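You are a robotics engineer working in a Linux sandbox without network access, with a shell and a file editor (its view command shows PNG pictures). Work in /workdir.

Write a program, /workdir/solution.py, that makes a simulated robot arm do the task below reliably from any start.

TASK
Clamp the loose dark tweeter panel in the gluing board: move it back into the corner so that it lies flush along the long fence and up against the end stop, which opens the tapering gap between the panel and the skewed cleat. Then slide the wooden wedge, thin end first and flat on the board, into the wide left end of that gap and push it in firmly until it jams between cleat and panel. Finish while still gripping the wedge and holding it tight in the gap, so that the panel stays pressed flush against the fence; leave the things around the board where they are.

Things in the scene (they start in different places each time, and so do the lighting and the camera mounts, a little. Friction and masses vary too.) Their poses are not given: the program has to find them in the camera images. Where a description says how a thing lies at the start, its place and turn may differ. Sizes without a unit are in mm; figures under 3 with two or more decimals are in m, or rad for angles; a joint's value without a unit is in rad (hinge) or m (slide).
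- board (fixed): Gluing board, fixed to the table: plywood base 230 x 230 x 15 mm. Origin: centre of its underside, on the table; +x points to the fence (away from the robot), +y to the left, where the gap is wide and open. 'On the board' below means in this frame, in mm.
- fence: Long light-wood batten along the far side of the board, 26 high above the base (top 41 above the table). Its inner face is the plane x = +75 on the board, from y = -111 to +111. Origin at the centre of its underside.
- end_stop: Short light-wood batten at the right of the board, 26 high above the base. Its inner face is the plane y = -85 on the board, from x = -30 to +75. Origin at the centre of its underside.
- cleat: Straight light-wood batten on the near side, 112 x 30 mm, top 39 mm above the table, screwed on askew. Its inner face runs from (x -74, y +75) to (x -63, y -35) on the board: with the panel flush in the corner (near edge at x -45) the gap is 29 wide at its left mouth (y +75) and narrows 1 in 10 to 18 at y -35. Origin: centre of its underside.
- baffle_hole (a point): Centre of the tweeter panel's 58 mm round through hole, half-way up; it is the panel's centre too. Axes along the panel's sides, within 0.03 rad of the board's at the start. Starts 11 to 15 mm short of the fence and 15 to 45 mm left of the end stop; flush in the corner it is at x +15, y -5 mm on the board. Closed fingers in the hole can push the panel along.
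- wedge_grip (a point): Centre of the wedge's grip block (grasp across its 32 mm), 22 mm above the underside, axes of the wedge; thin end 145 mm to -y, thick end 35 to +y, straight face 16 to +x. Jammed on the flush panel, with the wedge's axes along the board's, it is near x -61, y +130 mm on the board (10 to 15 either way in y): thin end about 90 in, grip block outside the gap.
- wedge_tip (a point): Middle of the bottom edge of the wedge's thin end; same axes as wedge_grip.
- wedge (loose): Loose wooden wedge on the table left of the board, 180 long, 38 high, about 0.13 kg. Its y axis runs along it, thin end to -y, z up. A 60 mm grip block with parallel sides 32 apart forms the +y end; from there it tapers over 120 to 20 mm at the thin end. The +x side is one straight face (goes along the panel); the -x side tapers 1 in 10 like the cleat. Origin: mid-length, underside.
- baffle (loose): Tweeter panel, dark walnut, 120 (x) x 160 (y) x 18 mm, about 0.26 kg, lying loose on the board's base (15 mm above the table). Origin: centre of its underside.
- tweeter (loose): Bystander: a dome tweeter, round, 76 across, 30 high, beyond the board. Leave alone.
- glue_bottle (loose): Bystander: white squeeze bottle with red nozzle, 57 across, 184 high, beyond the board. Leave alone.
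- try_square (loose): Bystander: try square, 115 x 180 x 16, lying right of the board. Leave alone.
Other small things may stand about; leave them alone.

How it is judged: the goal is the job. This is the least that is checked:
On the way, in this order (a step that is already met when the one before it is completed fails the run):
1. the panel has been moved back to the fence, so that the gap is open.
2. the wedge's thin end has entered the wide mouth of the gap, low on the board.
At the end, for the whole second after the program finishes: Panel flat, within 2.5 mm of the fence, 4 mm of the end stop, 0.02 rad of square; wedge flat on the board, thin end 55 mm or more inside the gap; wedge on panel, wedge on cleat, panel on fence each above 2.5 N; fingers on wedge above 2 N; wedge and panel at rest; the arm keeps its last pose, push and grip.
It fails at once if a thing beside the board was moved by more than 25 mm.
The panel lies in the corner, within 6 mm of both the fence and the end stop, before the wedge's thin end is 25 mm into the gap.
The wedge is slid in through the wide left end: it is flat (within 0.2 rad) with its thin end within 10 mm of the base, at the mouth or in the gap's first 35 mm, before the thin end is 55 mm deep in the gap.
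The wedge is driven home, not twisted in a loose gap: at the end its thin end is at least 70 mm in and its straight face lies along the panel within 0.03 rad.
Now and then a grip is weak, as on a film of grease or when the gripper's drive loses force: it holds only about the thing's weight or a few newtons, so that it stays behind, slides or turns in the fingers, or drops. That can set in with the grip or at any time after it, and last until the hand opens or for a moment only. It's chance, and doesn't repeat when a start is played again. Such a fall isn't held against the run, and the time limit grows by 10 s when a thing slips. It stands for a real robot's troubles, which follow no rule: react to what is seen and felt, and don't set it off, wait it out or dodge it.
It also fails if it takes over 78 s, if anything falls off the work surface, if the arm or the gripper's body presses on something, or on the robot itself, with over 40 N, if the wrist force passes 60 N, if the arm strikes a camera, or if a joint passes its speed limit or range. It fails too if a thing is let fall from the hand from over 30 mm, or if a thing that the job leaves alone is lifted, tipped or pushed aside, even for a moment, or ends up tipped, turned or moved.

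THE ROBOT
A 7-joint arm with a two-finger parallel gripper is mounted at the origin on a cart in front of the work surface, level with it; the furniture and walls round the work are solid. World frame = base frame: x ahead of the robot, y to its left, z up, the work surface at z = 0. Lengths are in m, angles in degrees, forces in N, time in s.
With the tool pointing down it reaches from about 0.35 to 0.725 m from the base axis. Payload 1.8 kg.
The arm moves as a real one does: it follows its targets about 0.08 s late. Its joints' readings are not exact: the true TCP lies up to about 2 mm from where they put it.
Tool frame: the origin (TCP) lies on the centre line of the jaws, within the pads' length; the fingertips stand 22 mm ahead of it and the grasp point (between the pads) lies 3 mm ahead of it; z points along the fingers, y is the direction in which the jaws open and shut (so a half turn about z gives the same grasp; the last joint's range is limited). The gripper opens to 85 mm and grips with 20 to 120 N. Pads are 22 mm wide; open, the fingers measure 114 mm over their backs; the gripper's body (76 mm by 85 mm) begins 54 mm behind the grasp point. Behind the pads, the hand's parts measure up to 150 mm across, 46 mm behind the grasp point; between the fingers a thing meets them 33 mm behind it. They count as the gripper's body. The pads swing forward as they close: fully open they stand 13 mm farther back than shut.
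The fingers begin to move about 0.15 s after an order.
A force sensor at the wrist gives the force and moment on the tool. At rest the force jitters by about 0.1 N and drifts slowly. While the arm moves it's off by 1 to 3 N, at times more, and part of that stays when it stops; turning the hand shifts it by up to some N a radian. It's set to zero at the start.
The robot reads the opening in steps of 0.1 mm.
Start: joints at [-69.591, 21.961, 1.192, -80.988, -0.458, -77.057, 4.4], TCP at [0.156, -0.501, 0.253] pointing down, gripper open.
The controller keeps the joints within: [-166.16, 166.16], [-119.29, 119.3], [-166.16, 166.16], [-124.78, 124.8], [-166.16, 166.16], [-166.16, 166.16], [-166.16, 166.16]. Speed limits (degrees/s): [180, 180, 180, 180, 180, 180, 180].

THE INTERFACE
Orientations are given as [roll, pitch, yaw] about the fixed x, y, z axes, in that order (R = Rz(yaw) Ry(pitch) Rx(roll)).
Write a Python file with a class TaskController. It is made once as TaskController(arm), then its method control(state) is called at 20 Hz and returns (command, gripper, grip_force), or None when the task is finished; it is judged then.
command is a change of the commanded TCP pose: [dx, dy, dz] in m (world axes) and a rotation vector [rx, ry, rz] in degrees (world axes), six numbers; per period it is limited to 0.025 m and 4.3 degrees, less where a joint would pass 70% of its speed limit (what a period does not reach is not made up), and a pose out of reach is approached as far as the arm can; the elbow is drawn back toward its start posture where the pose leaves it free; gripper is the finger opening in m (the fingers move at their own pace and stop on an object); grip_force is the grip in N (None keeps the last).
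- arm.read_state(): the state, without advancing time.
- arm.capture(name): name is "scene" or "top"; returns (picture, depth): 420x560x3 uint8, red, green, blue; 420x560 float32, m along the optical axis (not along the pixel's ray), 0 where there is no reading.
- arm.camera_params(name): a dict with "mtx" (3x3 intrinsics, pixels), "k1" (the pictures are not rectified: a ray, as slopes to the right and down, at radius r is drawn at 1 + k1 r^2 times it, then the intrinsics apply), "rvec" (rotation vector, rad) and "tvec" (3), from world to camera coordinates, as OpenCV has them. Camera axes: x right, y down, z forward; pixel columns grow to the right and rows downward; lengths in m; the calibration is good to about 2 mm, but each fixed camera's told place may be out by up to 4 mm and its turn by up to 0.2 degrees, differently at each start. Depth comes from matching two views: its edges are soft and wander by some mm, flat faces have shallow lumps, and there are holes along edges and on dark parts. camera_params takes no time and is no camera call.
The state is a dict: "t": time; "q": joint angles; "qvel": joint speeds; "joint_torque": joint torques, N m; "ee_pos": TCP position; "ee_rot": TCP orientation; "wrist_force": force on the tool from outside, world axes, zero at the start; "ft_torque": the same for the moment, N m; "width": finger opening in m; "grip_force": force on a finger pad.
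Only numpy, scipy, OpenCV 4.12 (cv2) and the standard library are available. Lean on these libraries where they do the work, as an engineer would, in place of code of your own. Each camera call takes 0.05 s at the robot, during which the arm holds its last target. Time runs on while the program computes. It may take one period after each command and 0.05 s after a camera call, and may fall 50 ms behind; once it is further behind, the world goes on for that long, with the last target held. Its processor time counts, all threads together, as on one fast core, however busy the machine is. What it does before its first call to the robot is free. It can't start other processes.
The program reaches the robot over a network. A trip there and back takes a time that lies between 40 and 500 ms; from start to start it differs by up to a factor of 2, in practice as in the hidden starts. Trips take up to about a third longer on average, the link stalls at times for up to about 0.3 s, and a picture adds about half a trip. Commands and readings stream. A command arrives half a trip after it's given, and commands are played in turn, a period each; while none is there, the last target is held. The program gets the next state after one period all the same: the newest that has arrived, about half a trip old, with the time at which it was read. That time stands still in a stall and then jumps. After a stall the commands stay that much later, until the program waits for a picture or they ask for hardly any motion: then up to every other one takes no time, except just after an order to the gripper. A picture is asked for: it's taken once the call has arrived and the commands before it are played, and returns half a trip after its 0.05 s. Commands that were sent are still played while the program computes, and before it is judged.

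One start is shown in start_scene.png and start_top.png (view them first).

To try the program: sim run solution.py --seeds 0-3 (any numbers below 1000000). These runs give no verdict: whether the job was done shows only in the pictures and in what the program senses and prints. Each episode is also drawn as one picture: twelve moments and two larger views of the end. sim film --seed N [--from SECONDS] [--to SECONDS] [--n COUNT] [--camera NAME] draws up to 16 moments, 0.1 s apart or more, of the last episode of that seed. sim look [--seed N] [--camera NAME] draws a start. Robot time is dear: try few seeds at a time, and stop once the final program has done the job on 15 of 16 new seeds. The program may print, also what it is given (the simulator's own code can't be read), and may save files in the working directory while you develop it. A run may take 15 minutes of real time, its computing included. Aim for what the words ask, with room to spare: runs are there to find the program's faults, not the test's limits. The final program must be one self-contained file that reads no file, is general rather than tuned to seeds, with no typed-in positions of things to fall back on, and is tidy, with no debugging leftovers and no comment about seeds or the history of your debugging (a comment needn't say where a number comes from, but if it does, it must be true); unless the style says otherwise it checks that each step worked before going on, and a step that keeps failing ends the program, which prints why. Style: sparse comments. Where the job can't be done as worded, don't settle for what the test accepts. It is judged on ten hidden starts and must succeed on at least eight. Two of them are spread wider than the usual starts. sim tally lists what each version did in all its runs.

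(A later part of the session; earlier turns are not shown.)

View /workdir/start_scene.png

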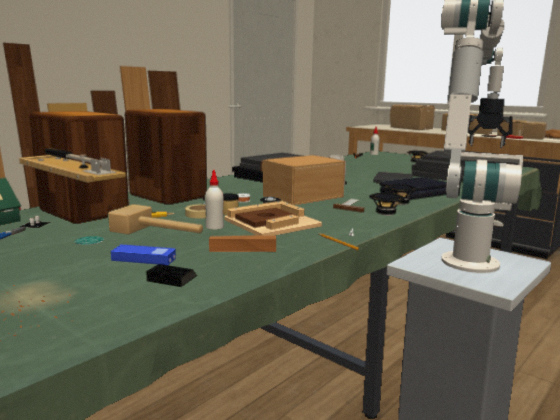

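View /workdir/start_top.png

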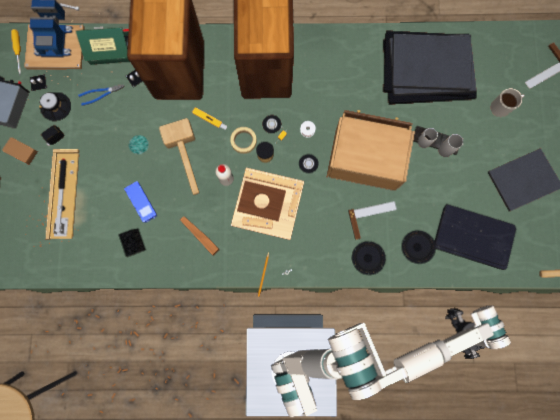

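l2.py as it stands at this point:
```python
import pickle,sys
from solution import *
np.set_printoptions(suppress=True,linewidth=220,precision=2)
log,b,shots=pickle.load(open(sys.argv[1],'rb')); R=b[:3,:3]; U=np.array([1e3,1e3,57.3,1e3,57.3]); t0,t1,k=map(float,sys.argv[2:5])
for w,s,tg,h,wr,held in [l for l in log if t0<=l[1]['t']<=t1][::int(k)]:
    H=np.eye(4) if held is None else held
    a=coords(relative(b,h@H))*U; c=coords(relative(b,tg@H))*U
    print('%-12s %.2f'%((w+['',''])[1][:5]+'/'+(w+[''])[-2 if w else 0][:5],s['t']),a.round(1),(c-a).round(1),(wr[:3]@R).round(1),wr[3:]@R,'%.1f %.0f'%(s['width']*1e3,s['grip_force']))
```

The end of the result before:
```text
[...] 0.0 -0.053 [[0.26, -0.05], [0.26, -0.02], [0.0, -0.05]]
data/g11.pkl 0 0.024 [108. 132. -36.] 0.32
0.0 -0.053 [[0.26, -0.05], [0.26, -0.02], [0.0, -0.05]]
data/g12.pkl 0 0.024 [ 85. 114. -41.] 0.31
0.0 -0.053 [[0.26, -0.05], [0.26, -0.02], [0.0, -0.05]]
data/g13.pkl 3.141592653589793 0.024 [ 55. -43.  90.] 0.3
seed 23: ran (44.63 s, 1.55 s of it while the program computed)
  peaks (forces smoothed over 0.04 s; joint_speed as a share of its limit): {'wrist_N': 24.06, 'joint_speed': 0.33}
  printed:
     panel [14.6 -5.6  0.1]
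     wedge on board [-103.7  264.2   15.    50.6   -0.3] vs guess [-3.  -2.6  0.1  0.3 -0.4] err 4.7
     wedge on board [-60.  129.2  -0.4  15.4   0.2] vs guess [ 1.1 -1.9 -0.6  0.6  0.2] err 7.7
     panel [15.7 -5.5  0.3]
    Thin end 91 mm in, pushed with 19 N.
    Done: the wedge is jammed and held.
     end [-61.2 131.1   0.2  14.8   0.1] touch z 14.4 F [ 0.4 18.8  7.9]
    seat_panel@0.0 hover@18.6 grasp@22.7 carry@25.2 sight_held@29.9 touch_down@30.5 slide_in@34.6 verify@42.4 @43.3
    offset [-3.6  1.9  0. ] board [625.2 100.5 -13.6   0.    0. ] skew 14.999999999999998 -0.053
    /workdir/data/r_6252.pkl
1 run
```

```bash
cd /workdir; python3 l2.py data/r_6252.pkl 30.4 43.5 5; sim run dev.py --seeds 24-27 | grep -v drawn
```

```text
touch/move   30.51 [-103.6  264.7   15.    50.3    0. ] [-1.3 -1.3  0.1  0.8 -0. ] [ 0.3 -1.3 -0.9] [ 0.29  0.05 -0.04] 30.7 81
touch/move   30.92 [-105.3  262.7   15.1   51.4    0. ] [ 0.9 -8.6 -0.1 -0.3 -0. ] [ 0.1 -1.2 -0.9] [ 0.27  0.   -0.03] 30.7 81
touch/move   31.17 [-103.9  249.6   15.1   51.8   -0. ] [  0.4 -11.5  -0.1  -0.7   0. ] [ 0.9 -1.1 -0.7] [ 0.24  0.17 -0.05] 30.7 81
touch/move   31.42 [-99.4 230.2  14.7  51.9  -0.1] [-3.5 -3.5  0.3 -0.8  0.1] [ 0.1 -1.6 -0.2] [ 0.26 -0.01 -0.04] 30.7 81
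touch/hold   31.67 [-101.7  225.5   15.    51.7    0. ] [-1.2 -0.   0.  -0.6 -0. ] [ 0.6 -1.6 -1. ] [ 0.32  0.1  -0.05] 30.7 81
touch/probe  31.92 [-102.4  226.2   15.    51.5    0.1] [-0.4 -0.7 -0.  -2.4 -0.1] [ 0.8 -1.4 -1.1] [ 0.29  0.14 -0.05] 30.7 81
touch/probe  32.17 [-102.2  226.3   15.    48.8    0.1] [-0.7 -0.8 -0.  -4.7 -0.1] [ 0.4 -1.1 -0.6] [ 0.24  0.07 -0.05] 30.7 81
touch/probe  32.42 [-101.7  226.4   15.    45.4    0.2] [-1.2 -0.9  0.  -6.3 -0.2] [ 0.2 -1.4 -1.2] [ 0.27  0.05 -0.05] 30.7 81
touch/probe  32.67 [-102.   226.1   15.    39.     0.1] [-0.9 -0.6  0.  -5.  -0.1] [-0.1 -1.6 -0.3] [ 0.31 -0.01 -0.05] 30.7 81
touch/probe  32.92 [-102.1  225.9   15.    33.1    0.1] [-0.8 -0.4  0.  -4.  -0.1] [ 0.5 -1.6 -1. ] [ 0.33  0.11 -0.07] 30.7 81
touch/probe  33.17 [-102.1  225.8   15.    27.9    0. ] [-0.8 -0.4  0.  -3.8 -0. ] [ 0.6 -1.8 -1.4] [ 0.36  0.12 -0.06] 30.7 81
touch/probe  33.42 [-102.1  225.8   15.    22.8    0. ] [-0.7 -0.3  0.  -3.8 -0. ] [ 0.4 -1.2 -0.7] [ 0.25  0.08 -0.04] 30.7 81
touch/probe  33.67 [-102.2  225.8   15.    19.     0. ] [-0.7 -0.3  0.  -1.4 -0. ] [ 0.3 -1.2 -1.1] [ 0.25  0.05 -0.06] 30.7 81
touch/probe  33.92 [-102.1  225.9   15.    17.6    0.1] [-0.7 -0.4  0.  -1.5 -0.1] [ 0.4 -1.3 -0.9] [ 0.27  0.07 -0.06] 30.7 81
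touch/probe  34.17 [-102.1  225.9   15.    16.1    0. ] [-0.7 -0.4  0.  -1.5 -0. ] [ 0.4 -1.4 -0.9] [ 0.28  0.08 -0.06] 30.7 81
touch/hold   34.42 [-102.1  225.8   15.    14.8    0. ] [-0.8 -0.3  0.  -1.4 -0. ] [ 0.5 -1.1  0. ] [ 0.19  0.09 -0.05] 30.7 81
slide/slide  34.67 [-103.2  225.5   15.5   14.1   -0.2] [ 1.8 -1.2 -1.2  1.2  0.2] [ 0.4 -1.3  0.6] [ 0.07  0.01 -0.05] 30.7 81
slide/slide  34.92 [-100.5  224.6   14.3   14.2    0. ] [ 2.4 -3.2 -1.3  1.5  0.1] [ 0.5 -0.7  2.7] [-0.03  0.03 -0.05] 30.7 81
slide/slide  35.17 [-96.9 220.9  12.6  14.5   0.1] [ 2.2 -2.7 -1.1  1.7 -0.1] [ 0.6 -0.6  2.8] [-0.02  0.05 -0.04] 30.7 81
slide/slide  35.42 [-94.6 217.5  11.1  14.9   0.1] [ 3.5 -2.5 -0.9  1.5 -0.2] [ 0.2 -0.9 -0.3] [ 0.14 -0.01 -0.02] 30.7 81
slide/slide  35.67 [-89.7 214.3   9.6  16.8   0.1] [ 2.4 -2.5 -0.8 -0.9 -0.2] [ 0.1 -1.7 -1.2] [ 0.35  0.03 -0.07] 30.7 81
slide/slide  35.92 [-85.1 211.5   8.2  18.2   0.1] [ 1.3 -3.  -0.8 -3.3 -0.2] [ 0.1 -2.3 -0.5] [ 0.45  0.03 -0.05] 30.7 81
slide/slide  36.17 [-82.1 207.7   6.9  15.8  -0.1] [ 1.8 -2.6 -0.9 -1.7 -0. ] [ 0.9 -2.3 -1. ] [ 0.46  0.16 -0.08] 30.7 81
slide/slide  36.42 [-78.2 204.    5.4  14.7  -0.1] [ 1.7 -2.5 -0.9 -0.9  0. ] [ 0.9 -2.3 -0.1] [ 0.45  0.16 -0.08] 30.7 81
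slide/slide  36.67 [-74.2 200.6   3.7  14.7  -0. ] [ 1.4 -2.7 -0.5 -1.  -0. ] [ 0.7 -1.9  0. ] [ 0.35  0.16 -0.09] 30.7 81
slide/slide  36.92 [-70.5 197.2   2.5  14.7   0. ] [ 1.3 -3.  -0.8 -0.9 -0.1] [ 0.3 -1.8  1.2] [ 0.33  0.14 -0.12] 30.7 81
slide/slide  37.17 [-66.9 193.8   1.2  14.7   0.1] [ 1.7 -4.6 -1.  -0.7 -0.2] [ 0.2 -1.4  2.3] [ 0.26  0.08 -0.12] 30.7 81
slide/slide  37.42 [-63.1 188.5   0.2  14.3  -0. ] [-1.9 -6.3  0.   0.  -0.1] [ 0.7 -0.8  5.3] [ 0.09  0.22 -0.13] 30.7 82
slide/slide  37.67 [-62.9 180.7   0.1  14.4  -0.1] [-2.  -5.5  0.1  0.6 -0. ] [-0.  -0.9  4. ] [ 0.21  0.02 -0.11] 30.7 82
slide/slide  37.92 [-63.5 171.8  -0.   14.6  -0.1] [-1.  -3.6  0.1  0.8  0.1] [ 0.6 -2.2  1.5] [ 0.47  0.1  -0.09] 30.7 82
slide/slide  38.17 [-63.8 165.1   0.   14.9  -0. ] [-0.2 -4.   0.1  0.5  0. ] [ 0.5 -2.2 -0.2] [ 0.46  0.11 -0.08] 30.7 81
slide/slide  38.42 [-63.1 158.6   0.   15.2   0. ] [-0.4 -4.4  0.  -0.2 -0. ] [-0.1 -2.5 -1.1] [ 0.47 -0.01 -0.08] 30.7 81
slide/slide  38.67 [-62.8 152.1   0.1  15.2   0.1] [-0.4 -4.9 -0.  -0.8 -0.1] [ 0.3 -2.6 -0.9] [ 0.51  0.07 -0.08] 30.7 81
slide/slide  38.92 [-62.6 146.5   0.2  15.2   0.1] [-0.1 -6.3 -0.2 -1.2 -0.3] [ 0.9 -0.9 -0.1] [ 0.39  0.13 -0.08] 30.7 81
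slide/slide  39.17 [-62.  139.7   0.2  14.9   0.1] [-0.3 -5.3 -0.2 -1.4 -0.2] [ 1.3 -0.7  1.5] [ 0.47  0.16 -0.09] 30.7 81
slide/slide  39.42 [-61.4 135.    0.2  14.9   0. ] [-0.5 -4.6 -0.2 -1.6 -0.2] [1.1 0.4 3.2] [ 0.42  0.15 -0.02] 30.7 82
slide/slide  39.66 [-61.2 132.1   0.2  14.8   0.1] [-0.5 -5.7 -0.1 -1.6 -0.4] [2.2 3.2 4.5] [0.3  0.21 0.13] 30.7 82
slide/hold   39.73 [-61.2 132.1   0.2  14.9   0.3] [-0.3 -7.3 -0.1 -1.7 -0.8] [2.9 4.8 4.1] [0.19 0.22 0.14] 30.7 82
slide/slide  40.17 [-61.2 132.1   0.2  14.9   0.3] [  0.3 -10.5  -0.   -1.9  -1.4] [3.7 6.4 3.4] [0.2  0.29 0.08] 30.7 82
slide/slide  40.42 [-61.2 132.1   0.2  14.9   0.3] [  0.9 -14.5  -0.   -2.1  -2. ] [3.7 6.5 3.5] [ 0.22  0.31 -0.02] 30.7 82
slide/slide  40.67 [-61.2 132.    0.2  14.9   0.2] [  2.  -18.4  -0.   -2.7  -2.5] [6.2 9.6 1.2] [ 0.38  0.28 -0.03] 30.7 81
slide/slide  40.92 [-61.2 131.8   0.2  15.    0.1] [  3.6 -22.2   0.   -3.6  -2.9] [ 8.4 12.5 -0.6] [ 0.56  0.26 -0.02] 30.7 81
slide/slide  41.16 [-61.2 131.6   0.2  15.2   0. ] [  5.3 -25.4   0.   -5.1  -3.2] [ 9.1 13.5 -2.4] [ 0.79  0.26 -0.05] 30.7 81
slide/slide  41.42 [-61.2 131.2   0.2  15.1  -0.1] [  6.9 -28.5  -0.   -6.1  -3.4] [ 6.9 12.9  0.2] [ 0.91  0.18 -0.07] 30.7 81
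slide/slide  41.67 [-61.2 131.1   0.2  14.9  -0.2] [  8.  -31.8   0.   -6.5  -3.6] [ 4.1 13.2  3.5] [ 0.84 -0.02 -0.04] 30.7 82
slide/slide  41.92 [-61.2 131.    0.2  14.8  -0.1] [  8.6 -34.1   0.   -6.7  -3.8] [ 2.7 14.7  5.5] [ 0.73 -0.18 -0.04] 30.7 82
slide/slide  42.17 [-61.2 131.1   0.2  14.8  -0. ] [  9.  -34.9   0.   -6.9  -3.9] [ 1.9 16.2  6.3] [ 0.59 -0.29 -0.06] 30.7 82
hold/hold    42.42 [-61.2 131.1   0.2  14.8   0.1] [  9.1 -34.9   0.   -7.1  -4. ] [ 1.2 17.   6.6] [ 0.54 -0.4  -0.04] 30.7 82
seed 24: ran (40.61 s, 1.4 s of it while the program computed)
  peaks (forces smoothed over 0.04 s; joint_speed as a share of its limit): {'wrist_N': 18.64, 'joint_speed': 0.3}
  printed:
     panel [16.5 -5.   0. ]
     wedge on board [-67.5 271.7   0.9  26.4   0.4] vs guess [-3.6 -1.2  0.9  1.5  0.3] err 6.0
     wedge on board [-60.5 129.5  -0.1  16.5   0.2] vs guess [ 0.4  0.  -0.8  1.5  0.1] err 7.7
     panel [16.2 -5.1  0.3]
    Thin end 90 mm in, pushed with 18 N.
    Done: the wedge is jammed and held.
     end [-60.9 129.5   0.6  15.    0. ] touch z 14.5 F [ 1.1 17.7  7.3]
    seat_panel@0.0 hover@17.1 grasp@21.4 carry@24.0 sight_held@27.5 touch_down@28.0 slide_in@31.2 verify@38.5 @39.3
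    offset [-0.5 -7.6  0. ] board [559.3 -46.4   0.2   0.    0. ] skew 0.0 -0.053
    /workdir/data/r_5593.pkl
seed 25: ran (40.19 s, 1.48 s of it while the program computed)
  peaks (forces smoothed over 0.04 s; joint_speed as a share of its limit): {'wrist_N': 18.59, 'joint_speed': 0.39}
  printed:
     panel [16.1 -5.3  0.1]
     wedge on board [-69.1 274.3  -0.3  25.    0.4] vs guess [-3.1 -0.8 -0.5  0.3  0.3] err 3.3
     wedge on board [-60.9 131.1   0.8  16.3   1. ] vs guess [-1.   4.9  1.1  1.3  0.9] err 5.6
     panel [15.9 -5.3  0.2]
    Thin end 89 mm in, pushed with 17 N.
    Done: the wedge is jammed and held.
     end [-60.  126.3  -0.4  15.    0. ] touch z 14.5 F [-0.4 17.3  8.4]
    seat_panel@0.0 hover@16.8 grasp@20.6 carry@23.0 sight_held@26.1 touch_down@27.0 slide_in@30.1 verify@38.0 @38.9
    offset [ 3.  -1.3  0. ] board [570.9  43.1  -4.2   0.    0. ] skew 0.0 -0.053
    /workdir/data/r_5709.pkl
seed 26: ran (42.69 s, 1.52 s of it while the program computed)
  peaks (forces smoothed over 0.04 s; joint_speed as a share of its limit): {'wrist_N': 26.08, 'joint_speed': 0.37}
  printed:
     panel [15.8 -5.4 -0.1]
     wedge on board [-68.2 270.7  -0.5  25.4   0.1] vs guess [-3.1 -1.6 -0.4  1.2  0.1] err 8.6
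     wedge on board [-59.1 128.2  -1.3  15.5  -1.8] vs guess [ 1.  -2.6 -1.3  0.5 -1.7] err 7.7
     panel [15.5 -5.4  0.1]
    Thin end 92 mm in, pushed with 19 N.
    Done: the wedge is jammed and held.
     end [-60.1 130.8   0.   15.1   0. ] touch z 14.3 F [ 1.9 19.3  9.5]
    seat_panel@0.0 hover@18.2 grasp@20.9 carry@23.5 sight_held@29.7 touch_down@30.7 slide_in@33.4 verify@40.4 @41.3
    offset [ 1.6 -8.7  0. ] board [497.7 -71.8   7.3   0.    0. ] skew 0.0 -0.053
    /workdir/data/r_4977.pkl
seed 27: ran (42.92 s, 1.57 s of it while the program computed)
  peaks (forces smoothed over 0.04 s; joint_speed as a share of its limit): {'wrist_N': 23.13, 'joint_speed': 0.4}
  printed:
     panel [14.6 -5.2  0. ]
     wedge on board [-68.9 276.1  -0.2  25.7   0.4] vs guess [-3.6  1.8 -0.3  0.9  0.4] err 5.1
     wedge on board [-59.7 128.8  -0.8  15.8   0.2] vs guess [ 1.5 -0.3 -1.   0.9  0.3] err 7.3
     panel [15.6 -5.2  0.1]
    Thin end 91 mm in, pushed with 20 N.
    Done: the wedge is jammed and held.
     end [-61.2 129.1   0.1  14.9   0. ] touch z 14.4 F [ 0.1 20.9 12. ]
    seat_panel@0.0 hover@18.8 grasp@22.2 carry@24.7 sight_held@28.4 touch_down@29.3 slide_in@32.5 verify@40.6 @41.5
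    offset [-5.8 -2.2  0. ] board [574.1 102.4  -6.    0.    0. ] skew 0.0 -0.053
    /workdir/data/r_5741.pkl
4 run
```

```bash
cd /workdir; cat solution.py | head -420
```

```bash
cd /workdir; tail -n +421 solution.py; awk 'length>115' solution.py
```

```text
"""Clamp the tweeter panel in the gluing board's corner with the wedge."""
import cv2
import numpy as np
from scipy import ndimage
from scipy.spatial.transform import Rotation
from scipy.special import expit

MM = 1e-3


def rect(x0, x1, y0, y1):
    return np.array([[x0, y0], [x1, y0], [x1, y1], [x0, y1]]) * MM


# Outlines run anticlockwise. The wedge's frame is on its underside, below the grip point.
BASE_TOP = 15 * MM
BOARD_HALF = 115 * MM
MOUTH_Y = 75 * MM
PANEL_HOME = np.array([15, -5, 0]) * MM
HOLE_RADIUS = 29 * MM
BASE = rect(-115, 115, -115, 115)
FENCE = rect(75, 111, -111, 111)
END_STOP = rect(-30, 75, -111, -85)
CLEAT = np.array([[-92.8, -38.7], [-62.9, -35.7], [-74.1, 75.7], [-103.9, 72.7]]) * MM
PANEL = rect(-60, 60, -80, 80)
HOLE = HOLE_RADIUS * np.array([[np.cos(a), np.sin(a)] for a in np.arange(16) * np.pi / 8])
WEDGE = np.array([[-4, -145], [16, -145], [16, 35], [-16, 35], [-16, -25]]) * MM
WEDGE_HEIGHT = 38 * MM
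WEDGE_TIP = np.array([6, -145, 0]) * MM
JAM_DEPTH = 90 * MM

# The hand's frame is at the TCP, with z up and x across the jaws.
HAND = [(rect(-28, 28, -13, 13), -22 * MM, 20 * MM), (rect(-62, 62, -20, 20), 15 * MM, 80 * MM),
        (rect(-45, 45, -42, 42), 50 * MM, 0.2)]
FINGERTIPS = rect(-7.5, 7.5, -11, 11)
TOOL_TO_HAND = np.array([[0, -1, 0], [-1, 0, 0], [0, 0, -1]])
SENSOR_ABOVE_TCP = 0.165
DOWN = np.array([0, 0, -1.0])

PERIOD = 0.05
TURN_SPEED = np.radians(78)
MAX_TWIST = np.radians(150)
MIN_REACH, MAX_REACH = 0.36, 0.71
PARKING = (0.38, -0.12, 0.2)
OPEN_WIDTH = 54 * MM
GRASP_HEIGHT = 30 * MM
CARRY_HEIGHT = 24 * MM
GRIP_FORCE = 80.0
SLIDE_LOAD = 1.5
TRIM_RATES = np.array([0.007, 0, 0.03, 0.006, 0.08])
PUSH_FORCE = 18.0
SIDE_SHADE = 0.55
MAX_MISMATCH = 20.0
FIT_STEPS = [0.3 * MM, 0.3 * MM, 0.003, 0.3 * MM, 0.003]

# Plan-view grid over the work area.
CELL = 4 * MM
GRID_ORIGIN = np.array([0.15, -0.45])
GRID_SHAPE = (200, 310)


class Failure(Exception):
    """The job can't go on."""


class Slip(Exception):
    """The wedge has to be let go and gripped anew."""


def wrap(angle):
    return (angle + np.pi) % (2 * np.pi) - np.pi


def frame(x=0.0, y=0.0, yaw=0.0, z=0.0, pitch=0.0):
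    """Pose as a 4x4 matrix; a positive pitch lowers the -y end."""
    c, s, cp, sp = np.cos(yaw), np.sin(yaw), np.cos(pitch), np.sin(pitch)
    return np.array([[c, -s * cp, s * sp, x], [s, c * cp, -c * sp, y], [0, sp, cp, z], [0, 0, 0, 1]])


def coords(pose):
    """Inverse of frame()."""
    return np.array([pose[0, 3], pose[1, 3], np.arctan2(pose[1, 0], pose[0, 0]),
                     pose[2, 3], np.arcsin(pose[2, 1])])


def apply(pose, points):
    return np.asarray(points) @ pose[:3, :3].T + pose[:3, 3]


def relative(base, pose):
    return np.linalg.solve(base, pose)


def prism(pose, outline, z0, z1):
    return np.array([apply(pose, np.c_[outline, np.full(len(outline), z)]) for z in (z0, z1)])


def to_cell(xy):
    return (np.asarray(xy)[..., :2] - GRID_ORIGIN) / CELL


def grid_mask(pose, outline):
    corners = to_cell(prism(pose, outline, 0, 0)[0])[:, ::-1]
    mask = np.zeros(GRID_SHAPE, np.uint8)
    return cv2.fillConvexPoly(mask, np.round(corners * 16).astype(np.int32), 1, shift=4) > 0


def grow(mask, margin):
    return ndimage.distance_transform_edt(~mask) * CELL <= margin


class View:
    """One picture with its calibration."""

    def __init__(self, arm, name, shift=(0.0, 0.0)):
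        picture, self.depth = arm.capture(name)
        params = arm.camera_params(name)
        self.rgb = picture.astype(np.float32)
        self.mtx = np.array(params["mtx"], float)
        self.k1 = params["k1"]
        self.rot = Rotation.from_rotvec(np.ravel(params["rvec"])).as_matrix()
        self.tvec = np.ravel(params["tvec"])
        self.shift = np.array(shift)

    def project(self, points):
        local = points @ self.rot.T + self.tvec
        slope = local[..., :2] / local[..., 2:]
        slope = slope * (1 + self.k1 * (slope ** 2).sum(-1, keepdims=True))
        return slope * np.diag(self.mtx)[:2] + self.mtx[:2, 2] + self.shift

    def plan(self, z):
        """The picture resampled on the plan grid, true to place at height z."""
        xy = np.moveaxis(np.indices(GRID_SHAPE), 0, -1) * CELL + GRID_ORIGIN
        pixels = self.project(np.dstack([xy, np.full(GRID_SHAPE, z)]))
        return cv2.remap(self.rgb, pixels.astype(np.float32), None, cv2.INTER_LINEAR)

    def points(self, pixels):
        """World points behind the pixels; a missing reading gives the camera's own place."""
        depth = cv2.medianBlur(self.depth, 5)[pixels[:, 1], pixels[:, 0], None]
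        slope = (pixels - self.mtx[:2, 2]) / np.diag(self.mtx)[:2]
        slope /= 1 + self.k1 * (slope ** 2).sum(1, keepdims=True)
        return (np.c_[slope, np.ones(len(slope))] * depth - self.tvec) @ self.rot

    def heights(self):
        """Height above the table on the plan grid."""
        points = self.points(np.argwhere(self.depth > 0)[:, ::-1])
        points = points[points[:, 2] < 1.0]
        cell = np.round(to_cell(points)).astype(int)
        inside = ((cell >= 0) & (cell < GRID_SHAPE)).all(1)
        height = np.full(GRID_SHAPE, -np.inf)
        np.maximum.at(height, tuple(cell[inside].T), points[inside, 2])
        nearest = ndimage.distance_transform_edt(np.isinf(height), return_distances=False, return_indices=True)
        height = height[tuple(nearest)]
        return height - np.median(height[np.abs(height) < 15 * MM])


def coverage(polygon, pixels, blur):
    """Soft share of each pixel inside a convex face that is turned to the camera."""
    edges = np.roll(polygon, -1, 0) - polygon
    normals = np.c_[edges[:, 1], -edges[:, 0]]
    offsets = (normals * polygon).sum(1)
    if offsets.sum() > -1e-6:
        return 0.0
    scale = 1.7 / blur / np.hypot(*edges.T)[:, None]
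    inward = (normals @ pixels.T - offsets[:, None]) * scale
    if len(polygon) == 4:
        pairs = [expit(inward[i]) + expit(inward[i + 2]) - 1 for i in (0, 1)]
        return np.maximum(pairs[0], 0) * np.maximum(pairs[1], 0)
    return expit(inward.min(0))


def draw(view, solids, pixels, blur):
    """Per-pixel weights of the colours: the table, one per solid, then one trim per side face."""
    count = len(solids) + 1
    layers = np.zeros((count + sum(s.shape[1] for s, _ in solids), len(pixels)))
    layers[0] = 1
    trim = count
    for index, (solid, is_hole) in enumerate(solids, 1):
        low, high = view.project(solid)
        near = np.nonzero(((pixels > np.minimum(low, high).min(0) - 4 * blur)
                           & (pixels < np.maximum(low, high).max(0) + 4 * blur)).all(1))[0]
        own = np.zeros((len(layers), len(near)))
        total = coverage(high, pixels[near], blur)
        own[index] = total
        if is_hole:
            own[index] = np.minimum(total, coverage(low, pixels[near], blur))
            own[index - 1] = SIDE_SHADE * (total - own[index])
        else:
            for i in range(len(low)):
                side = coverage(np.array([low[i - 1], low[i], high[i], high[i - 1]]), pixels[near], blur)
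                own[index] += SIDE_SHADE * side
                own[trim + i] = side
                total = total + side
        layers[:, near] = layers[:, near] * (1 - np.minimum(total, 1)) + own
        trim += len(low)
    return layers.T


def pixels_near(view, solids, hand=None):
    """Pixels on and around the solids, less those that the hand or something tall hides."""
    def silhouette(parts, margin):
        mask = np.zeros(view.depth.shape, np.uint8)
        for part in parts:
            hull = cv2.convexHull(np.round(view.project(part.reshape(-1, 3))).astype(np.int32))
            cv2.fillConvexPoly(mask, hull, 1)
        return cv2.dilate(mask, np.ones((2 * margin + 1,) * 2))

    mask = silhouette(solids, 4)
    if hand is not None:
        mask[silhouette([prism(hand, *part) for part in HAND], 1) > 0] = 0
    pixels = np.argwhere(mask)[:, ::-1]
    tall = np.zeros_like(mask)
    tall[pixels[:, 1], pixels[:, 0]] = view.points(pixels)[:, 2] > max(s[..., 2].max() for s in solids) + 0.04
    return np.argwhere(mask > cv2.dilate(tall, np.ones((3, 3))))[:, ::-1]


def fit(targets, model, start, steps, blurs=(1.6, 1.1, 0.7, 0.6, 0.6, 0.6)):
    """Move a model of flat-coloured solids until it matches the pictures.

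    targets are (view, pixels) pairs and model(params) gives the solids. Returns the
    parameters, and for the first view the mismatch in grey levels and the colours.
    """
    params, steps = np.array(start, float), np.array(steps)
    targets = [(view, pixels) for view, pixels in targets if len(pixels) > 40]
    if not targets:
        raise Failure("the cameras' view is blocked")
    for blur in blurs:
        normal, gradient = 4 * np.eye(len(params)), np.zeros(len(params))
        errors, palettes = [], []
        for view, pixels in targets:
            image = view.rgb if blur < 0.8 else cv2.GaussianBlur(view.rgb, (0, 0), np.sqrt(blur ** 2 - 0.36))
            seen = image[pixels[:, 1], pixels[:, 0]]
            solids = model(params)
            layers = draw(view, solids, pixels, blur)
            ridge = np.diag(np.where(np.arange(layers.shape[1]) > len(solids), 10.0, 0.01))
            weight = np.ones((len(pixels), 1))
            for _ in range(3):
                colours = np.linalg.solve(layers.T @ (weight * layers) + ridge, layers.T @ (weight * seen))
                error = seen - layers @ colours
                weight = 1 / (1 + (error ** 2).mean(1, keepdims=True) / 20 ** 2)
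            slopes = np.array([(draw(view, model(params + step), pixels, blur) - layers) @ colours
                               for step in np.diag(steps)])
            normal += np.einsum("ipc,jpc->ij", slopes * weight, slopes)
            gradient += np.einsum("ipc,pc->i", slopes * weight, error)
            errors.append(np.sqrt(np.minimum((error ** 2).mean(1), 40 ** 2).mean()))
            palettes.append(colours)
        params += steps * np.clip(np.linalg.solve(normal, gradient), -25, 25)
    return params, errors[0], palettes[0]


def board_solids(board, panel):
    """The solids from back to front, each with a flag that marks a hole."""
    return [(prism(board, BASE, 0, BASE_TOP), False),
            (prism(board, END_STOP, BASE_TOP, 41 * MM), False),
            (prism(board, FENCE, BASE_TOP, 41 * MM), False),
            (prism(panel, PANEL, BASE_TOP, 33 * MM), False),
            (prism(panel, HOLE, BASE_TOP, 33 * MM), True),
            (prism(board, CLEAT, BASE_TOP, 39 * MM), False)]


def fit_wedge(views, board, panel, guess, hand, free, **options):
    """Fit the wedge's first `free` coordinates; the mismatch is infinite unless it is brown."""
    solids = board_solids(board, panel)
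    behind_cleat = apply(relative(board, guess), WEDGE_TIP)[0] > -78 * MM
    layer = len(solids) - int(behind_cleat)
    start = coords(guess)

    def model(p):
        wedge = prism(frame(*p, *start[free:]), WEDGE, 0, WEDGE_HEIGHT)
        return solids[:layer] + [(wedge, False)] + solids[layer:]

    around = prism(guess, WEDGE, -4 * MM, WEDGE_HEIGHT + 4 * MM)
    targets = [(view, pixels_near(view, [around], hand)) for view in views]
    params, error, colours = fit(targets, model, start[:free], FIT_STEPS[:free], **options)
    return frame(*params, *start[free:]), error if redness(colours[layer + 1]) > 0.13 else np.inf


def match(image, layers, yaws, size):
    """Best match over the yaws in each cell; layers paint the pattern."""
    best, best_yaw = np.full(GRID_SHAPE, -1.0), np.zeros(GRID_SHAPE)
    padded = cv2.copyMakeBorder(image.astype(np.float32), size, size, size, size, cv2.BORDER_REPLICATE)
    for yaw in yaws:
        pattern = np.zeros((2 * size + 1,) * 2, np.float32)
        for outline, value in layers:
            corners = prism(frame(yaw=yaw), outline, 0, 0)[0][:, 1::-1] / CELL + size
            cv2.fillConvexPoly(pattern, np.round(corners * 16).astype(np.int32), value, shift=4)
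        score = cv2.filter2D(padded, -1, pattern / np.abs(pattern).sum())[size:-size, size:-size]
        best_yaw[score > best] = yaw
        best = np.maximum(best, score)
    return best, best_yaw


def peak(score, yaws):
    cell = np.unravel_index(np.argmax(score), score.shape)
    return np.r_[np.array(cell) * CELL + GRID_ORIGIN, yaws[cell]]


def redness(rgb):
    return (rgb[..., 0] - rgb[..., 1]) / (rgb[..., 0] + rgb[..., 1] + 20)


def find_board(view):
    """Poses of the board and the panel."""
    plan = view.plan(25 * MM)
    red = cv2.GaussianBlur(plan[..., 0], (0, 0), 0.7)
    wood = redness(plan) > 0
    light = wood & (red > 0.72 * ndimage.maximum_filter(red, 41))
    shade = light.astype(float) - (wood & ~light)
    yaws = np.radians(np.arange(-45, 46, 3))
    ring = rect(-72, 72, -92, 92)
    panel = peak(*match(shade, [(ring, 1), (PANEL, -1), (HOLE, 2)], yaws, 32))
    score, yaw = match(wood - 0.5, [(BASE * 1.15, -1), (BASE, 1)], panel[2] + np.radians([-3, 0, 3]), 48)
    score[~grid_mask(frame(*panel), rect(-40, 40, -70, 40))] = -1
    params = np.r_[peak(score, yaw), panel]

    def model(p):
        return board_solids(frame(*p[:3]), frame(*p[3:]))

    pixels = pixels_near(view, [s for s, _ in model(params)])
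    params, error, _ = fit([(view, pixels)], model, params, FIT_STEPS[:3] * 2)
    if error > MAX_MISMATCH:
        raise Failure("the board was not found in the top picture")
    return frame(*params[:3]), frame(*params[3:])


def find_wedge(view, board, panel):
    """Pose of the wedge in plan, wherever it lies."""
    height = view.heights()
    brown = np.clip((redness(view.plan(35 * MM)) - 0.03) / 0.12, 0, 1)
    brown[grow(grid_mask(panel, PANEL), CELL) | (height < 18 * MM) | (height > 0.08)] = 0
    bar = [(rect(-28, 28, -105, 105), -1), (rect(-18, 18, -95, 95), 0), (rect(-12, 12, -88, 88), 1)]
    score, yaws = match(brown, bar, np.radians(np.arange(0, 180, 5)), 28)
    best, least = None, np.inf
    for _ in range(3):
        middle = frame(*peak(score, yaws))
        on_board = np.abs(coords(relative(board, middle))[:2]).max() < BOARD_HALF
        for turn in (0, np.pi):
            guess = middle @ frame(yaw=turn) @ frame(-2 * MM, 55 * MM, 0, BASE_TOP * on_board)
            wedge, error = fit_wedge([view], board, panel, guess, None, 3)
            if error < least:
                best, least = wedge, error
        if least < MAX_MISMATCH / 2:
            break
        score[grow(grid_mask(middle, rect(-16, 16, -90, 90)), 10 * MM)] = -1
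    if least > MAX_MISMATCH:
        raise Failure("the wedge was not found in the top picture")
    return best


def align_scene(view, board, panel):
    """Pixel shift that makes the scene picture agree with the top one at the board."""
    solids = board_solids(board, panel)
    centre = apply(board, [0, 0, BASE_TOP])

    def model(p):
        return [(s + p @ view.rot[:2], is_hole) for s, is_hole in solids]

    pixels = pixels_near(view, [s for s, _ in solids])
    move, _, _ = fit([(view, pixels)], model, np.zeros(2), FIT_STEPS[:2], (2.5, 2, 1.5, 1, 0.6, 0.6))
    return view.project(centre + move @ view.rot[:2]) - view.project(centre)


def refine_wedge(views, board, panel, guess, hand=None):
    """Pose of the wedge in space near the guess, and the mismatch."""
    closer, _ = fit_wedge(views, board, panel, guess, hand, 5, blurs=(2.2, 1.6, 1.2))
    return fit_wedge(views, board, panel, closer, hand, 5, blurs=(1, 0.6, 0.6, 0.6))


def refine_panel(view, board, guess, hand, wedge=None):
    beside = [] if wedge is None else [(prism(wedge, WEDGE, 0, WEDGE_HEIGHT), False)]
    pixels = pixels_near(view, [prism(guess, PANEL, BASE_TOP, 33 * MM)], hand)
    params, _, _ = fit([(view, pixels)], lambda p: board_solids(board, frame(*p)) + beside,
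                       coords(guess)[:3], FIT_STEPS[:3])
    return frame(*params)


def is_seated(board, panel):
    x, y, yaw = coords(relative(board, panel))[:3]
    return np.abs([x, y] - PANEL_HOME[:2]).max() < 3.5 * MM and abs(yaw) < 0.025


def tip_depth(board, wedge):
    return MOUTH_Y - apply(relative(board, wedge), WEDGE_TIP)[1]


def lane(depth, z, skew):
    """Wedge pose on the board, centred in the gap with its tip at the depth.

    The skew swings the rear aside; it fades out over the first 30 mm of the gap.
    """
    slack = 0.1 * (JAM_DEPTH - np.clip(depth, 0, JAM_DEPTH))
    yaw = skew * np.clip((30 * MM - depth) / (42 * MM), 0, 1)
    return frame(-55 * MM - slack / 2, MOUTH_Y - depth, yaw, z) @ frame(*-WEDGE_TIP[:2])


def twist(xy, yaw):
    """Roughly the last joint's angle for a hand at xy."""
    return wrap(np.arctan2(xy[1], xy[0]) + np.pi / 2 - yaw)


def unwound(hand):
    """Coordinates of a hand pose, with the yaw on the turn that the last joint can reach."""
    place = coords(hand)
    place[2] = np.arctan2(place[1], place[0]) + np.pi / 2 - twist(place[:2], place[2])
    return place


def bezier(start, via, end, share):
    return (1 - share) ** 2 * start + 2 * share * (1 - share) * via + share ** 2 * end


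class Surroundings:
    """Heights of everything on the table but the wedge."""

    def __init__(self, view, board, wedge):
        height, plan = view.heights(), view.plan(0)
        table = np.median(plan[np.abs(height) < 6 * MM], axis=0)
        tint = np.log((plan + 10) / (table + 10))
        things = (np.ptp(tint, axis=2) > 0.3) | (np.abs(tint.mean(2)) > 0.4) | (np.abs(height) > 18 * MM)
        self.height = np.where(things, np.maximum(height, 10 * MM), 0)
```

```text
        self.height[grow(grid_mask(wedge, WEDGE), 14 * MM)] = 0
        self.height[grow(grid_mask(board, BASE), 12 * MM)] = 0
        self.height[grid_mask(board, BASE)] = 12 * MM
        self.height[grid_mask(board, rect(-104, 111, -111, 75)) | grid_mask(board, FENCE)] = 41 * MM
        self.clearance = ndimage.distance_transform_edt(self.height == 0) * CELL
        self.below_wedge = ndimage.maximum_filter(self.height, 7)
        self.below_wedge[grow(grid_mask(wedge, WEDGE), 6 * MM)] = 0
        self.below_hand = ndimage.maximum_filter(self.height, 41)

    @staticmethod
    def at(grid, xy):
        return ndimage.map_coordinates(grid, np.moveaxis(to_cell(xy), -1, 0), order=0, mode="nearest")

    def travel_height(self, start, end):
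        return np.clip(self.at(self.below_hand, np.linspace(start, end, 30)).max() + 0.045, 0.1, 0.25)

    def plan_entry(self, board):
        """Skew and waiting depth that keep the hand in reach and clear of things beside the lane."""
        rear = np.array([[x, y, 0] for x, y in [(32, -12), (32, 12), (16, 35), (0, 35)]]) * MM
        rear = np.r_[rear, rear * [-1, 1, 1]]

        def cost(option):
            skew, waiting = option
            poses = [board @ lane(depth, 0, skew) for depth in np.linspace(waiting, 30 * MM, 12)]
            clearance = self.at(self.clearance, np.array([apply(pose, rear) for pose in poses])).min()
            reach = max(np.hypot(*pose[:2, 3]) for pose in poses)
            return (10 * np.exp(-clearance / 0.012) + 4 * abs(skew) + 40 * waiting
                    + 200 * max(reach - MAX_REACH, 0))

        return min(((skew, waiting * MM) for skew in np.radians(np.arange(-15, 16, 5))
                    for waiting in (-53, -33, -15)), key=cost)

    def plan_carry(self, wedge, goal):
        """Grasp turn, curve control point and height of a low carry that stays over bare table."""
        share = np.linspace(0, 1, 30)[:, None, None]
        outline = np.array([complex(x, y) for x in (-14, 16) for y in range(-145, 36, 20)] + [-32, 32]) * MM
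        spread = np.linspace(-0.25, 0.25, 11)
        options = []
        for turn in (0, np.pi):
            start, end = (unwound(pose @ frame(yaw=turn))[:3] for pose in (wedge, goal))
            sweep = end[2] - start[2]
            vias = (start + end) / 2 + [[x, y, f * sweep] for x in spread for y in spread for f in (-0.5, 0, 0.5)]
            path = bezier(start, vias, end, share)
            swept = path[..., :1] + 1j * path[..., 1:2] + np.exp(1j * (path[..., 2:] - turn)) * outline
            swept = np.stack([swept.real, swept.imag], -1)
            lift = np.maximum(self.at(self.below_wedge, swept).max((0, 2)) + 12 * MM, CARRY_HEIGHT)
            lift = np.maximum(lift, self.at(self.below_hand, path).max(0) - 0.045)
            reach = np.hypot(path[..., 0], path[..., 1])
            cost = (10 * np.exp(-self.at(self.clearance, swept).min(2) / 0.015).mean(0) + 100 * lift
                    + 3 * np.linalg.norm(np.diff(path[..., :2], axis=0), axis=2).sum(0) + 0.7 * abs(sweep)
                    + 500 * np.maximum(np.maximum(reach - MAX_REACH, MIN_REACH - reach).max(0), 0)
                    + 300 * max(*(abs(twist(p[:2], p[2])) - MAX_TWIST for p in (start, end)), 0))
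            best = np.argmin(cost)
            options.append((cost[best], turn, vias[best], lift[best]))
        return min(options, key=lambda option: option[0])[1:]


class TaskController:
    """Runs the job as a generator that yields one pose change per period.

    Things are kept in the top camera's coordinates; self.offset takes those to the robot's.
    """

    def __init__(self, arm):
        self.arm = arm
        self.state = arm.read_state()
        self.fresh = True
        self.offset = np.zeros(3)
        self.target = self.hand()
        self.opening = 0.0
        self.held = None
        self.grip_width = 0.0
        self.board = self.panel = self.scene_shift = self.surroundings = None
        self.skew = self.waiting_depth = None
        self.steps = self.job()

    def control(self, state):
        self.fresh = state["t"] > self.state["t"]
        self.state = state
        try:
            return next(self.steps), self.opening, GRIP_FORCE
        except StopIteration:
            print("Done: the wedge is jammed and held.")
        except Failure as reason:
            print(f"Stopped: {reason}.")
        return None

    # Sensing and motion

    def hand(self):
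        pose = np.eye(4)
        pose[:3, :3] = Rotation.from_euler("xyz", self.state["ee_rot"], degrees=True).as_matrix() @ TOOL_TO_HAND
        pose[:3, 3] = self.state["ee_pos"] - self.offset
        return pose

    def wrench(self):
        """Force, and moment about the TCP."""
        force = np.array(self.state["wrist_force"])
        return np.r_[force, self.state["ft_torque"] + np.cross(SENSOR_ABOVE_TCP * self.hand()[:3, 2], force)]

    def command(self, pose):
        turn = Rotation.from_matrix(pose[:3, :3] @ self.target[:3, :3].T).as_rotvec(degrees=True)
        change = np.r_[pose[:3, 3] - self.target[:3, 3], turn]
        self.target = pose
        return change

    def hold(self, readings):
        """Keep still for some new readings; returns their mean wrench."""
        wrenches = []
        while len(wrenches) < readings:
            yield np.zeros(6)
            if self.fresh:
                wrenches.append(self.wrench())
        return np.mean(wrenches, axis=0)

    def check_grip(self, least_force=0.0):
        if self.held is None:
            return
        if abs(self.state["width"] - self.grip_width) > 2.5 * MM:
            raise Slip("the grip block has left the pads")
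        if self.state["grip_force"] < least_force:
            raise Slip("the grip has lost its force")

    def move(self, goal, speed=0.35, via=None):
        start, end = unwound(self.target), unwound(goal)
        middle = (start + end) / 2
        if via is not None:
            middle[:3] = via

        def path(count):
            return bezier(start, middle, end, (1 - np.cos(np.linspace(0, np.pi, count + 1)))[:, None] / 2)

        rate = 20 * np.abs(np.diff(path(20), axis=0))
        duration = max(np.linalg.norm(rate[:, [0, 1, 3]], axis=1).max() / speed,
                       rate[:, 2].max() / TURN_SPEED, rate[:, 4].max() / 0.4)
        resting = self.wrench()[:3]
        for place in path(int(duration / PERIOD) + 4)[1:]:
            self.check_grip(0.3 * GRIP_FORCE)
            # Turning the hand shifts the force reading.
            if np.linalg.norm(self.wrench()[:3] - resting) > 20 + 4 * abs(place[2] - start[2]):
                yield from self.relax()
                raise (Failure if self.held is None else Slip)("the hand ran into something")
            yield self.command(frame(*place))

    def settle(self):
        """Wait for the arm to arrive, making up any motion that the controller dropped."""
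        goal = self.target
        for _ in range(3):
            trail = []
            while len(trail) < 11 or (np.ptp(trail[-5:], axis=0).max() > 0.6 * MM and len(trail) < 30):
                yield from self.hold(1)
                error = relative(goal, self.hand())
                trail.append(np.r_[error[:3, 3], 0.15 * Rotation.from_matrix(error[:3, :3]).as_rotvec()])
                if np.linalg.norm(trail[-1]) < 2 * MM:
                    return
            self.target = self.hand()
            yield from self.move(goal, 0.1)
        if np.linalg.norm(trail[-1]) > 8 * MM:
            raise Failure("the arm can't reach its target")

    def relax(self):
        """Take the load off the arm by aiming at where it is."""
        for place in np.linspace(unwound(self.target), unwound(self.hand()), 6)[1:]:
            yield self.command(frame(*place))
        yield from self.hold(3)

    def shifted(self, vector):
        pose = self.target.copy()
        pose[:3, 3] += vector
        return pose

    def travel(self, goal):
        """Go over everything on the way to the goal."""
        height = self.surroundings.travel_height(self.target[:2, 3], goal[:2, 3])
        if self.target[2, 3] < height - 5 * MM:
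            yield from self.move(self.shifted([0, 0, height - self.target[2, 3]]), 0.25)
        above = goal.copy()
        above[2, 3] = max(height, goal[2, 3])
        yield from self.move(above)
        if above[2, 3] > goal[2, 3]:
            yield from self.move(goal, 0.25)

    def probe(self, direction, distance, speed, limit, resting):
        """Advance until the resistance stays above the limit; returns whether it did."""
        for _ in range(int(distance / speed / PERIOD)):
            yield self.command(self.shifted(direction * speed * PERIOD))
            if not self.fresh:
                yield from self.hold(1)
            if (resting - self.wrench())[:3] @ direction > limit:
                if (resting - (yield from self.hold(4)))[:3] @ direction > 0.8 * limit:
                    return True
        return False

    def look(self):
        return [View(self.arm, "top"), View(self.arm, "scene", self.scene_shift)]

    # The panel

    def enter_hole(self, yaw):
        for nudge in np.array([[0, 0], [11, 0], [0, 11], [-11, 0], [0, -11]]) * MM:
            x, y = self.panel[:2, 3] + nudge
            above = frame(x, y, yaw, 63 * MM)
            yield from (self.move(above, 0.1) if nudge.any() else self.travel(above))
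            yield from self.settle()
            resting = yield from self.hold(3)
            if not (yield from self.probe(DOWN, 21 * MM, 0.018, 5, resting)):
                return resting
            yield from self.relax()
            yield from self.move(above, 0.1)
        raise Failure("the fingers can't get into the panel's hole")

    def push_panel(self, direction, hole, resting):
        """Push the panel until it stops with its hole at the given place, and calibrate on that."""
        distance = (hole - self.target[:3, 3]) @ direction + HOLE_RADIUS + 20 * MM
        if not (yield from self.probe(direction, distance, 0.022, 6, resting)):
            raise Failure("the panel met no stop where the camera saw one")
        corners = prism(self.hand(), FINGERTIPS, -12 * MM, 0)[0] - hole
        across = np.clip(corners @ np.cross(direction, DOWN), -25 * MM, 25 * MM)
        error = direction * np.max(corners @ direction - np.sqrt(HOLE_RADIUS ** 2 - across ** 2))
        self.offset = self.offset + error
        self.target = self.shifted(-error)

    def seat_panel(self, yaw):
        self.opening = 0.0
        resting = yield from self.enter_hole(yaw)
        to_fence, to_stop = self.board[:3, 0], -self.board[:3, 1]
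        home = apply(self.board, PANEL_HOME)
        at_fence = self.panel[:3, 3] + to_fence * ((home - self.panel[:3, 3]) @ to_fence)
        # Each push starts a little off centre, so that it also keeps the panel on the other stop.
        pushes = [(to_fence, at_fence, at_fence + 5 * MM * to_fence + 5 * MM * to_stop),
                  (to_stop, home, home + 8 * MM * to_fence + 1 * MM * to_stop),
                  (to_fence, home, home + 1 * MM * to_fence + 8 * MM * to_stop),
                  (to_stop, home, home)]
        for direction, hole, then in pushes:
            yield from self.push_panel(direction, hole, resting)
            yield from self.move(frame(*then[:2], yaw, self.target[2, 3]), 0.08)
        yield from self.hold(5)
        self.panel = self.board @ frame(*PANEL_HOME[:2])

    # The wedge

    def in_lane(self, wedge):
        depth = tip_depth(self.board, wedge)
        x, _, yaw = coords(relative(self.board @ lane(depth, 0, self.skew), wedge))[:3]
        return depth > -35 * MM and abs(x - yaw * WEDGE_TIP[1]) < 15 * MM and abs(yaw) < 0.15

    def hand_in_lane(self, depth, z):
        return self.board @ lane(depth, z, self.skew) @ np.linalg.inv(self.held)

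    def held_on_board(self):
        return relative(self.board, self.hand() @ self.held)

    def hover(self, wedge, turn):
        above = wedge @ frame(yaw=turn, z=GRASP_HEIGHT + 50 * MM)
        yield from self.move(self.shifted([0, 0, max(0.09 - self.target[2, 3], 0)]), 0.2)
        self.opening = OPEN_WIDTH
        yield from self.travel(above)
        yield from self.settle()

    def grasp(self, wedge, turn):
        """Close on the grip block; returns the wrench of the empty hand."""
        empty = yield from self.hold(4)
        down = -wedge[:3, 2]
        yield from self.move(self.shifted(down * 16 * MM), 0.15)
        if (yield from self.probe(down, 34 * MM, 0.03, 7, empty)):
            yield from self.relax()
            yield from self.move(self.shifted(-3 * MM * down), 0.05)
            if relative(wedge, self.target)[2, 3] > 50 * MM:
                raise Slip("the fingers landed on something")
        yield from self.settle()
        self.opening = 0.0
        for _ in range(30):
            yield from self.hold(1)
            if self.state["grip_force"] > 0.8 * GRIP_FORCE:
                break
        yield from self.hold(2)
        self.grip_width = self.state["width"]
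        if abs(self.grip_width - 31.5 * MM) > 3 * MM:
            raise Slip(f"the fingers closed to {self.grip_width / MM:.0f} mm, not on the grip block")
        _, along, _, height, pitch = coords(relative(self.hand() @ frame(yaw=turn), wedge))
        self.held = frame(yaw=turn) @ frame(0, along, 0, height, pitch)
        return empty

    def carry(self, wedge, empty, via, height):
        lifted = frame(*coords(wedge)[:3], max(height, wedge[2, 3] + 10 * MM, apply(wedge, WEDGE_TIP)[2] + 5 * MM))
        yield from self.move(lifted @ np.linalg.inv(self.held), 0.1)
        yield from self.hold(5)
        load = (yield from self.hold(5)) - empty
        about_sensor = load[3:] + np.cross(SENSOR_ABOVE_TCP * DOWN, load[:3])
        if about_sensor @ wedge[:3, 0] < 0.02:
            raise Slip("the wedge did not come up with the hand")
        yield from self.move(self.hand_in_lane(self.waiting_depth, height), 0.2, via)

    def sight_held(self):
        """Check the wedge's seat in the hand against the pictures and take over its place in plan."""
        yield from self.settle()
        yield from self.hold(3)
        views = self.look()
        yield from self.hold(1)
        hand = self.hand()
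        expected = hand @ self.held
        seen, error = refine_wedge(views, self.board, self.panel, expected, hand)
        moved = relative(expected, seen)
        x, y, yaw, _, pitch = coords(moved)
        if (error > MAX_MISMATCH or max(abs(x), abs(y)) > 13 * MM or max(abs(yaw), abs(pitch)) > 0.07
                or abs(apply(moved, WEDGE_TIP)[2]) > 6 * MM):
            raise Slip("the wedge has moved in the hand")
        seen, _ = fit_wedge(views[:1], self.board, self.panel, expected @ frame(x, y, yaw), hand, 3)
        self.held = relative(hand, seen)

    def touch_down(self, depth):
        """Lay the tip on the board; returns the wrench in free air."""
        height = (self.target @ self.held)[2, 3]
        yield from self.move(self.hand_in_lane(depth, height), 0.08)
        yield from self.settle()
        resting = yield from self.hold(5)
        if not ((yield from self.probe(DOWN, height - BASE_TOP - 4 * MM, 0.02, 3, resting))
                or (yield from self.probe(DOWN, 10 * MM, 0.006, 1, resting))):
            raise Slip("the wedge's tip gave way on the board")
        if self.held_on_board()[2, 3] > BASE_TOP + 3 * MM:
            raise Slip("the wedge hangs tip down")
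        return resting

    def slide_in(self, resting):
        """Slide along the gap and push home, yielding sideways; False if the tip catches early."""
        level = np.clip(self.held_on_board()[2, 3] + 0.5 * MM, BASE_TOP - 3 * MM, BASE_TOP + 2 * MM)
        aim = tip_depth(self.board, self.target @ self.held)
        trim = coords(relative(self.board, self.target @ self.held)) - coords(lane(aim, 0, self.skew))
        trim[3] = max(trim[3], level + 0.5 * MM)
        pushed = []
        for _ in range(int(16 / PERIOD)):
            if not self.fresh:
                yield from self.hold(1)
            self.check_grip()
            (side, push, lift), moment = (self.wrench() - resting).reshape(2, 3) @ self.board[:3, :3]
            pose = self.held_on_board()
            depth = MOUTH_Y - apply(pose, WEDGE_TIP)[1]
            x, _, yaw, z, pitch = coords(pose) - coords(lane(depth, level, self.skew))
            if depth > JAM_DEPTH + 22 * MM:
                raise Slip("the fingers slid along the wedge")
            if depth < 55 * MM and push > 8 + 0.5 * max(lift, 0):
                return False
            pushed = pushed + [depth] if push > 0.9 * PUSH_FORCE else []
            if len(pushed) > 10 and pushed[-1] - pushed[-10] < 0.4 * MM:
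                return True

            speed = np.clip((PUSH_FORCE - push) * 4 * MM, -0.01, 0.028 if 25 * MM < depth < 78 * MM else 0.016)
            # Steering gives way to feel as the gap closes in.
            free = np.clip((75 * MM - depth) / (25 * MM), 0, 1)
            sideways = 0.9 * MM * side - free * x
            turning = 0.04 * moment[2] - free * yaw
            # The push tilts the wrist and would lift the wedge's rear, so lean against that.
            load = SLIDE_LOAD + (1 - free) * (3 + 0.25 * push)
            upward = 0.5 * MM * (lift - load) - 1.2 * z
            tilting = -3 * pitch - 1.8 * speed * (free == 0 and push > 4)
            trim += PERIOD * np.clip([sideways, 0, turning, upward, tilting], -TRIM_RATES, TRIM_RATES)
            aim += PERIOD * speed
            place = frame(*(coords(lane(aim, 0, self.skew)) + trim))
            yield self.command(self.board @ place @ np.linalg.inv(self.held))
        raise Slip("the push never came to a firm stop")

    def insert(self):
        """Line the tip up by sight and drive the wedge in; returns the wrench in free air."""
        for _ in range(3):
            yield from self.sight_held()
            resting = yield from self.touch_down(max(tip_depth(self.board, self.target @ self.held), -12 * MM))
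            if (yield from self.slide_in(resting)):
                return resting
            yield from self.move(self.hand_in_lane(-15 * MM, BASE_TOP + 4 * MM), 0.06)
        raise Failure("the wedge keeps catching at the mouth of the gap")

    def verify(self, resting):
        views, hand = self.look(), self.hand()
        wedge, error = refine_wedge(views, self.board, self.panel, hand @ self.held, hand)
        _, _, yaw, z, pitch = coords(relative(self.board, wedge))
        depth = tip_depth(self.board, wedge)
        if error > MAX_MISMATCH or depth < 75 * MM or max(abs(yaw), abs(pitch)) > 0.05 or z > BASE_TOP + 7 * MM:
            raise Slip("the wedge is not seen lying home in the gap")
        if not is_seated(self.board, refine_panel(views[0], self.board, self.panel, hand, wedge)):
            raise Failure("the wedge is in, but the panel is not seen flush in the corner")
        push = ((yield from self.hold(4)) - resting)[:3] @ self.board[:3, 1]
        self.check_grip(0.3 * GRIP_FORCE)
        if push < 0.6 * PUSH_FORCE:
            raise Slip("the push has let up")
        print(f"Thin end {depth / MM:.0f} mm in, pushed with {push:.0f} N.")

    def let_go(self):
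        """Put down what is left in the hand, open it and clear the top camera's view."""
        if self.held is not None:
            wedge, self.held = self.hand() @ self.held, None
            yield from self.relax()
            over_board = self.in_lane(wedge) and tip_depth(self.board, wedge) > MOUTH_Y - BOARD_HALF
            if self.state["width"] > 15 * MM:
                resting = yield from self.hold(3)
                if (yield from self.probe(DOWN, wedge[2, 3] - BASE_TOP * over_board - 1 * MM, 0.02, 5, resting)):
                    yield from self.relax()
        self.opening = OPEN_WIDTH
        yield from self.hold(9)
        yield from self.move(self.shifted([0, 0, 0.07]), 0.2)
        x, y, yaw = coords(self.target)[:3]
        swing = np.arctan2(PARKING[1], PARKING[0]) - np.arctan2(y, x)
        yield from self.travel(frame(*PARKING[:2], yaw + swing, PARKING[2]))
        yield from self.hold(2)

    def relocate(self):
        views = self.look()
        self.panel = refine_panel(views[0], self.board, self.panel, self.hand())
        in_plan = find_wedge(views[0], self.board, self.panel)
        wedge, error = refine_wedge(views, self.board, self.panel, in_plan)
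        if error > MAX_MISMATCH:
            raise Failure("the wedge is not seen lying upright")
        z, pitch = coords(wedge)[3:]
        if abs(pitch) < 0.035 and z < BASE_TOP + 7 * MM:
            return frame(*coords(in_plan)[:3], BASE_TOP * (z > BASE_TOP / 2))
        return wedge

    # The job

    def prepare(self, wedge, turn):
        """Get the panel into the corner, and confirm it by sight with the hand above the wedge."""
        for _ in range(3):
            if not is_seated(self.board, self.panel):
                if self.in_lane(wedge) and tip_depth(self.board, wedge) > 0:
                    raise Failure("the panel has left the corner with the wedge in the gap")
                flipped = twist(wedge[:2, 3], coords(wedge)[2] + turn) < 0
                yield from self.seat_panel(coords(self.board)[2] + np.pi * flipped)
            yield from self.hover(wedge, turn)
            self.panel = refine_panel(View(self.arm, "top"), self.board, self.panel, self.hand())
            if is_seated(self.board, self.panel):
                return
        raise Failure("the panel won't stay in the corner")

    def clamp(self, wedge):
        turn, via, height = self.surroundings.plan_carry(wedge, self.board @ lane(self.waiting_depth, 0, self.skew))
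        yield from self.prepare(wedge, turn)
        resting = yield from self.grasp(wedge, turn)
        depth, lies_flat = tip_depth(self.board, wedge), coords(wedge)[4] == 0
        if not self.in_lane(wedge):
            yield from self.carry(wedge, resting, via, height)
            resting = yield from self.insert()
        elif depth < (50 if lies_flat else 70) * MM:
            yield from self.move(self.hand_in_lane(depth, BASE_TOP + 6 * MM), 0.05)
            resting = yield from self.insert()
        elif not (yield from self.slide_in(resting)):
            raise Slip("the wedge caught in the gap")
        yield from self.verify(resting)

    def job(self):
        top = View(self.arm, "top")
        self.board, self.panel = find_board(top)
        self.scene_shift = align_scene(View(self.arm, "scene"), self.board, self.panel)
        wedge = find_wedge(top, self.board, self.panel)
        self.surroundings = Surroundings(top, self.board, wedge)
        self.skew, self.waiting_depth = self.surroundings.plan_entry(self.board)
        for attempt in range(4):
            if attempt:
                yield from self.let_go()
                wedge = self.relocate()
            try:
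                yield from self.clamp(wedge)
                return
            except Slip as reason:
                print(f"Try {attempt + 1} ended at {self.state['t']:.0f} s: {reason}.")
        raise Failure("the wedge could not be driven home in four tries")
        turn, via, height = self.surroundings.plan_carry(wedge, self.board @ lane(self.waiting_depth, 0, self.skew))
```

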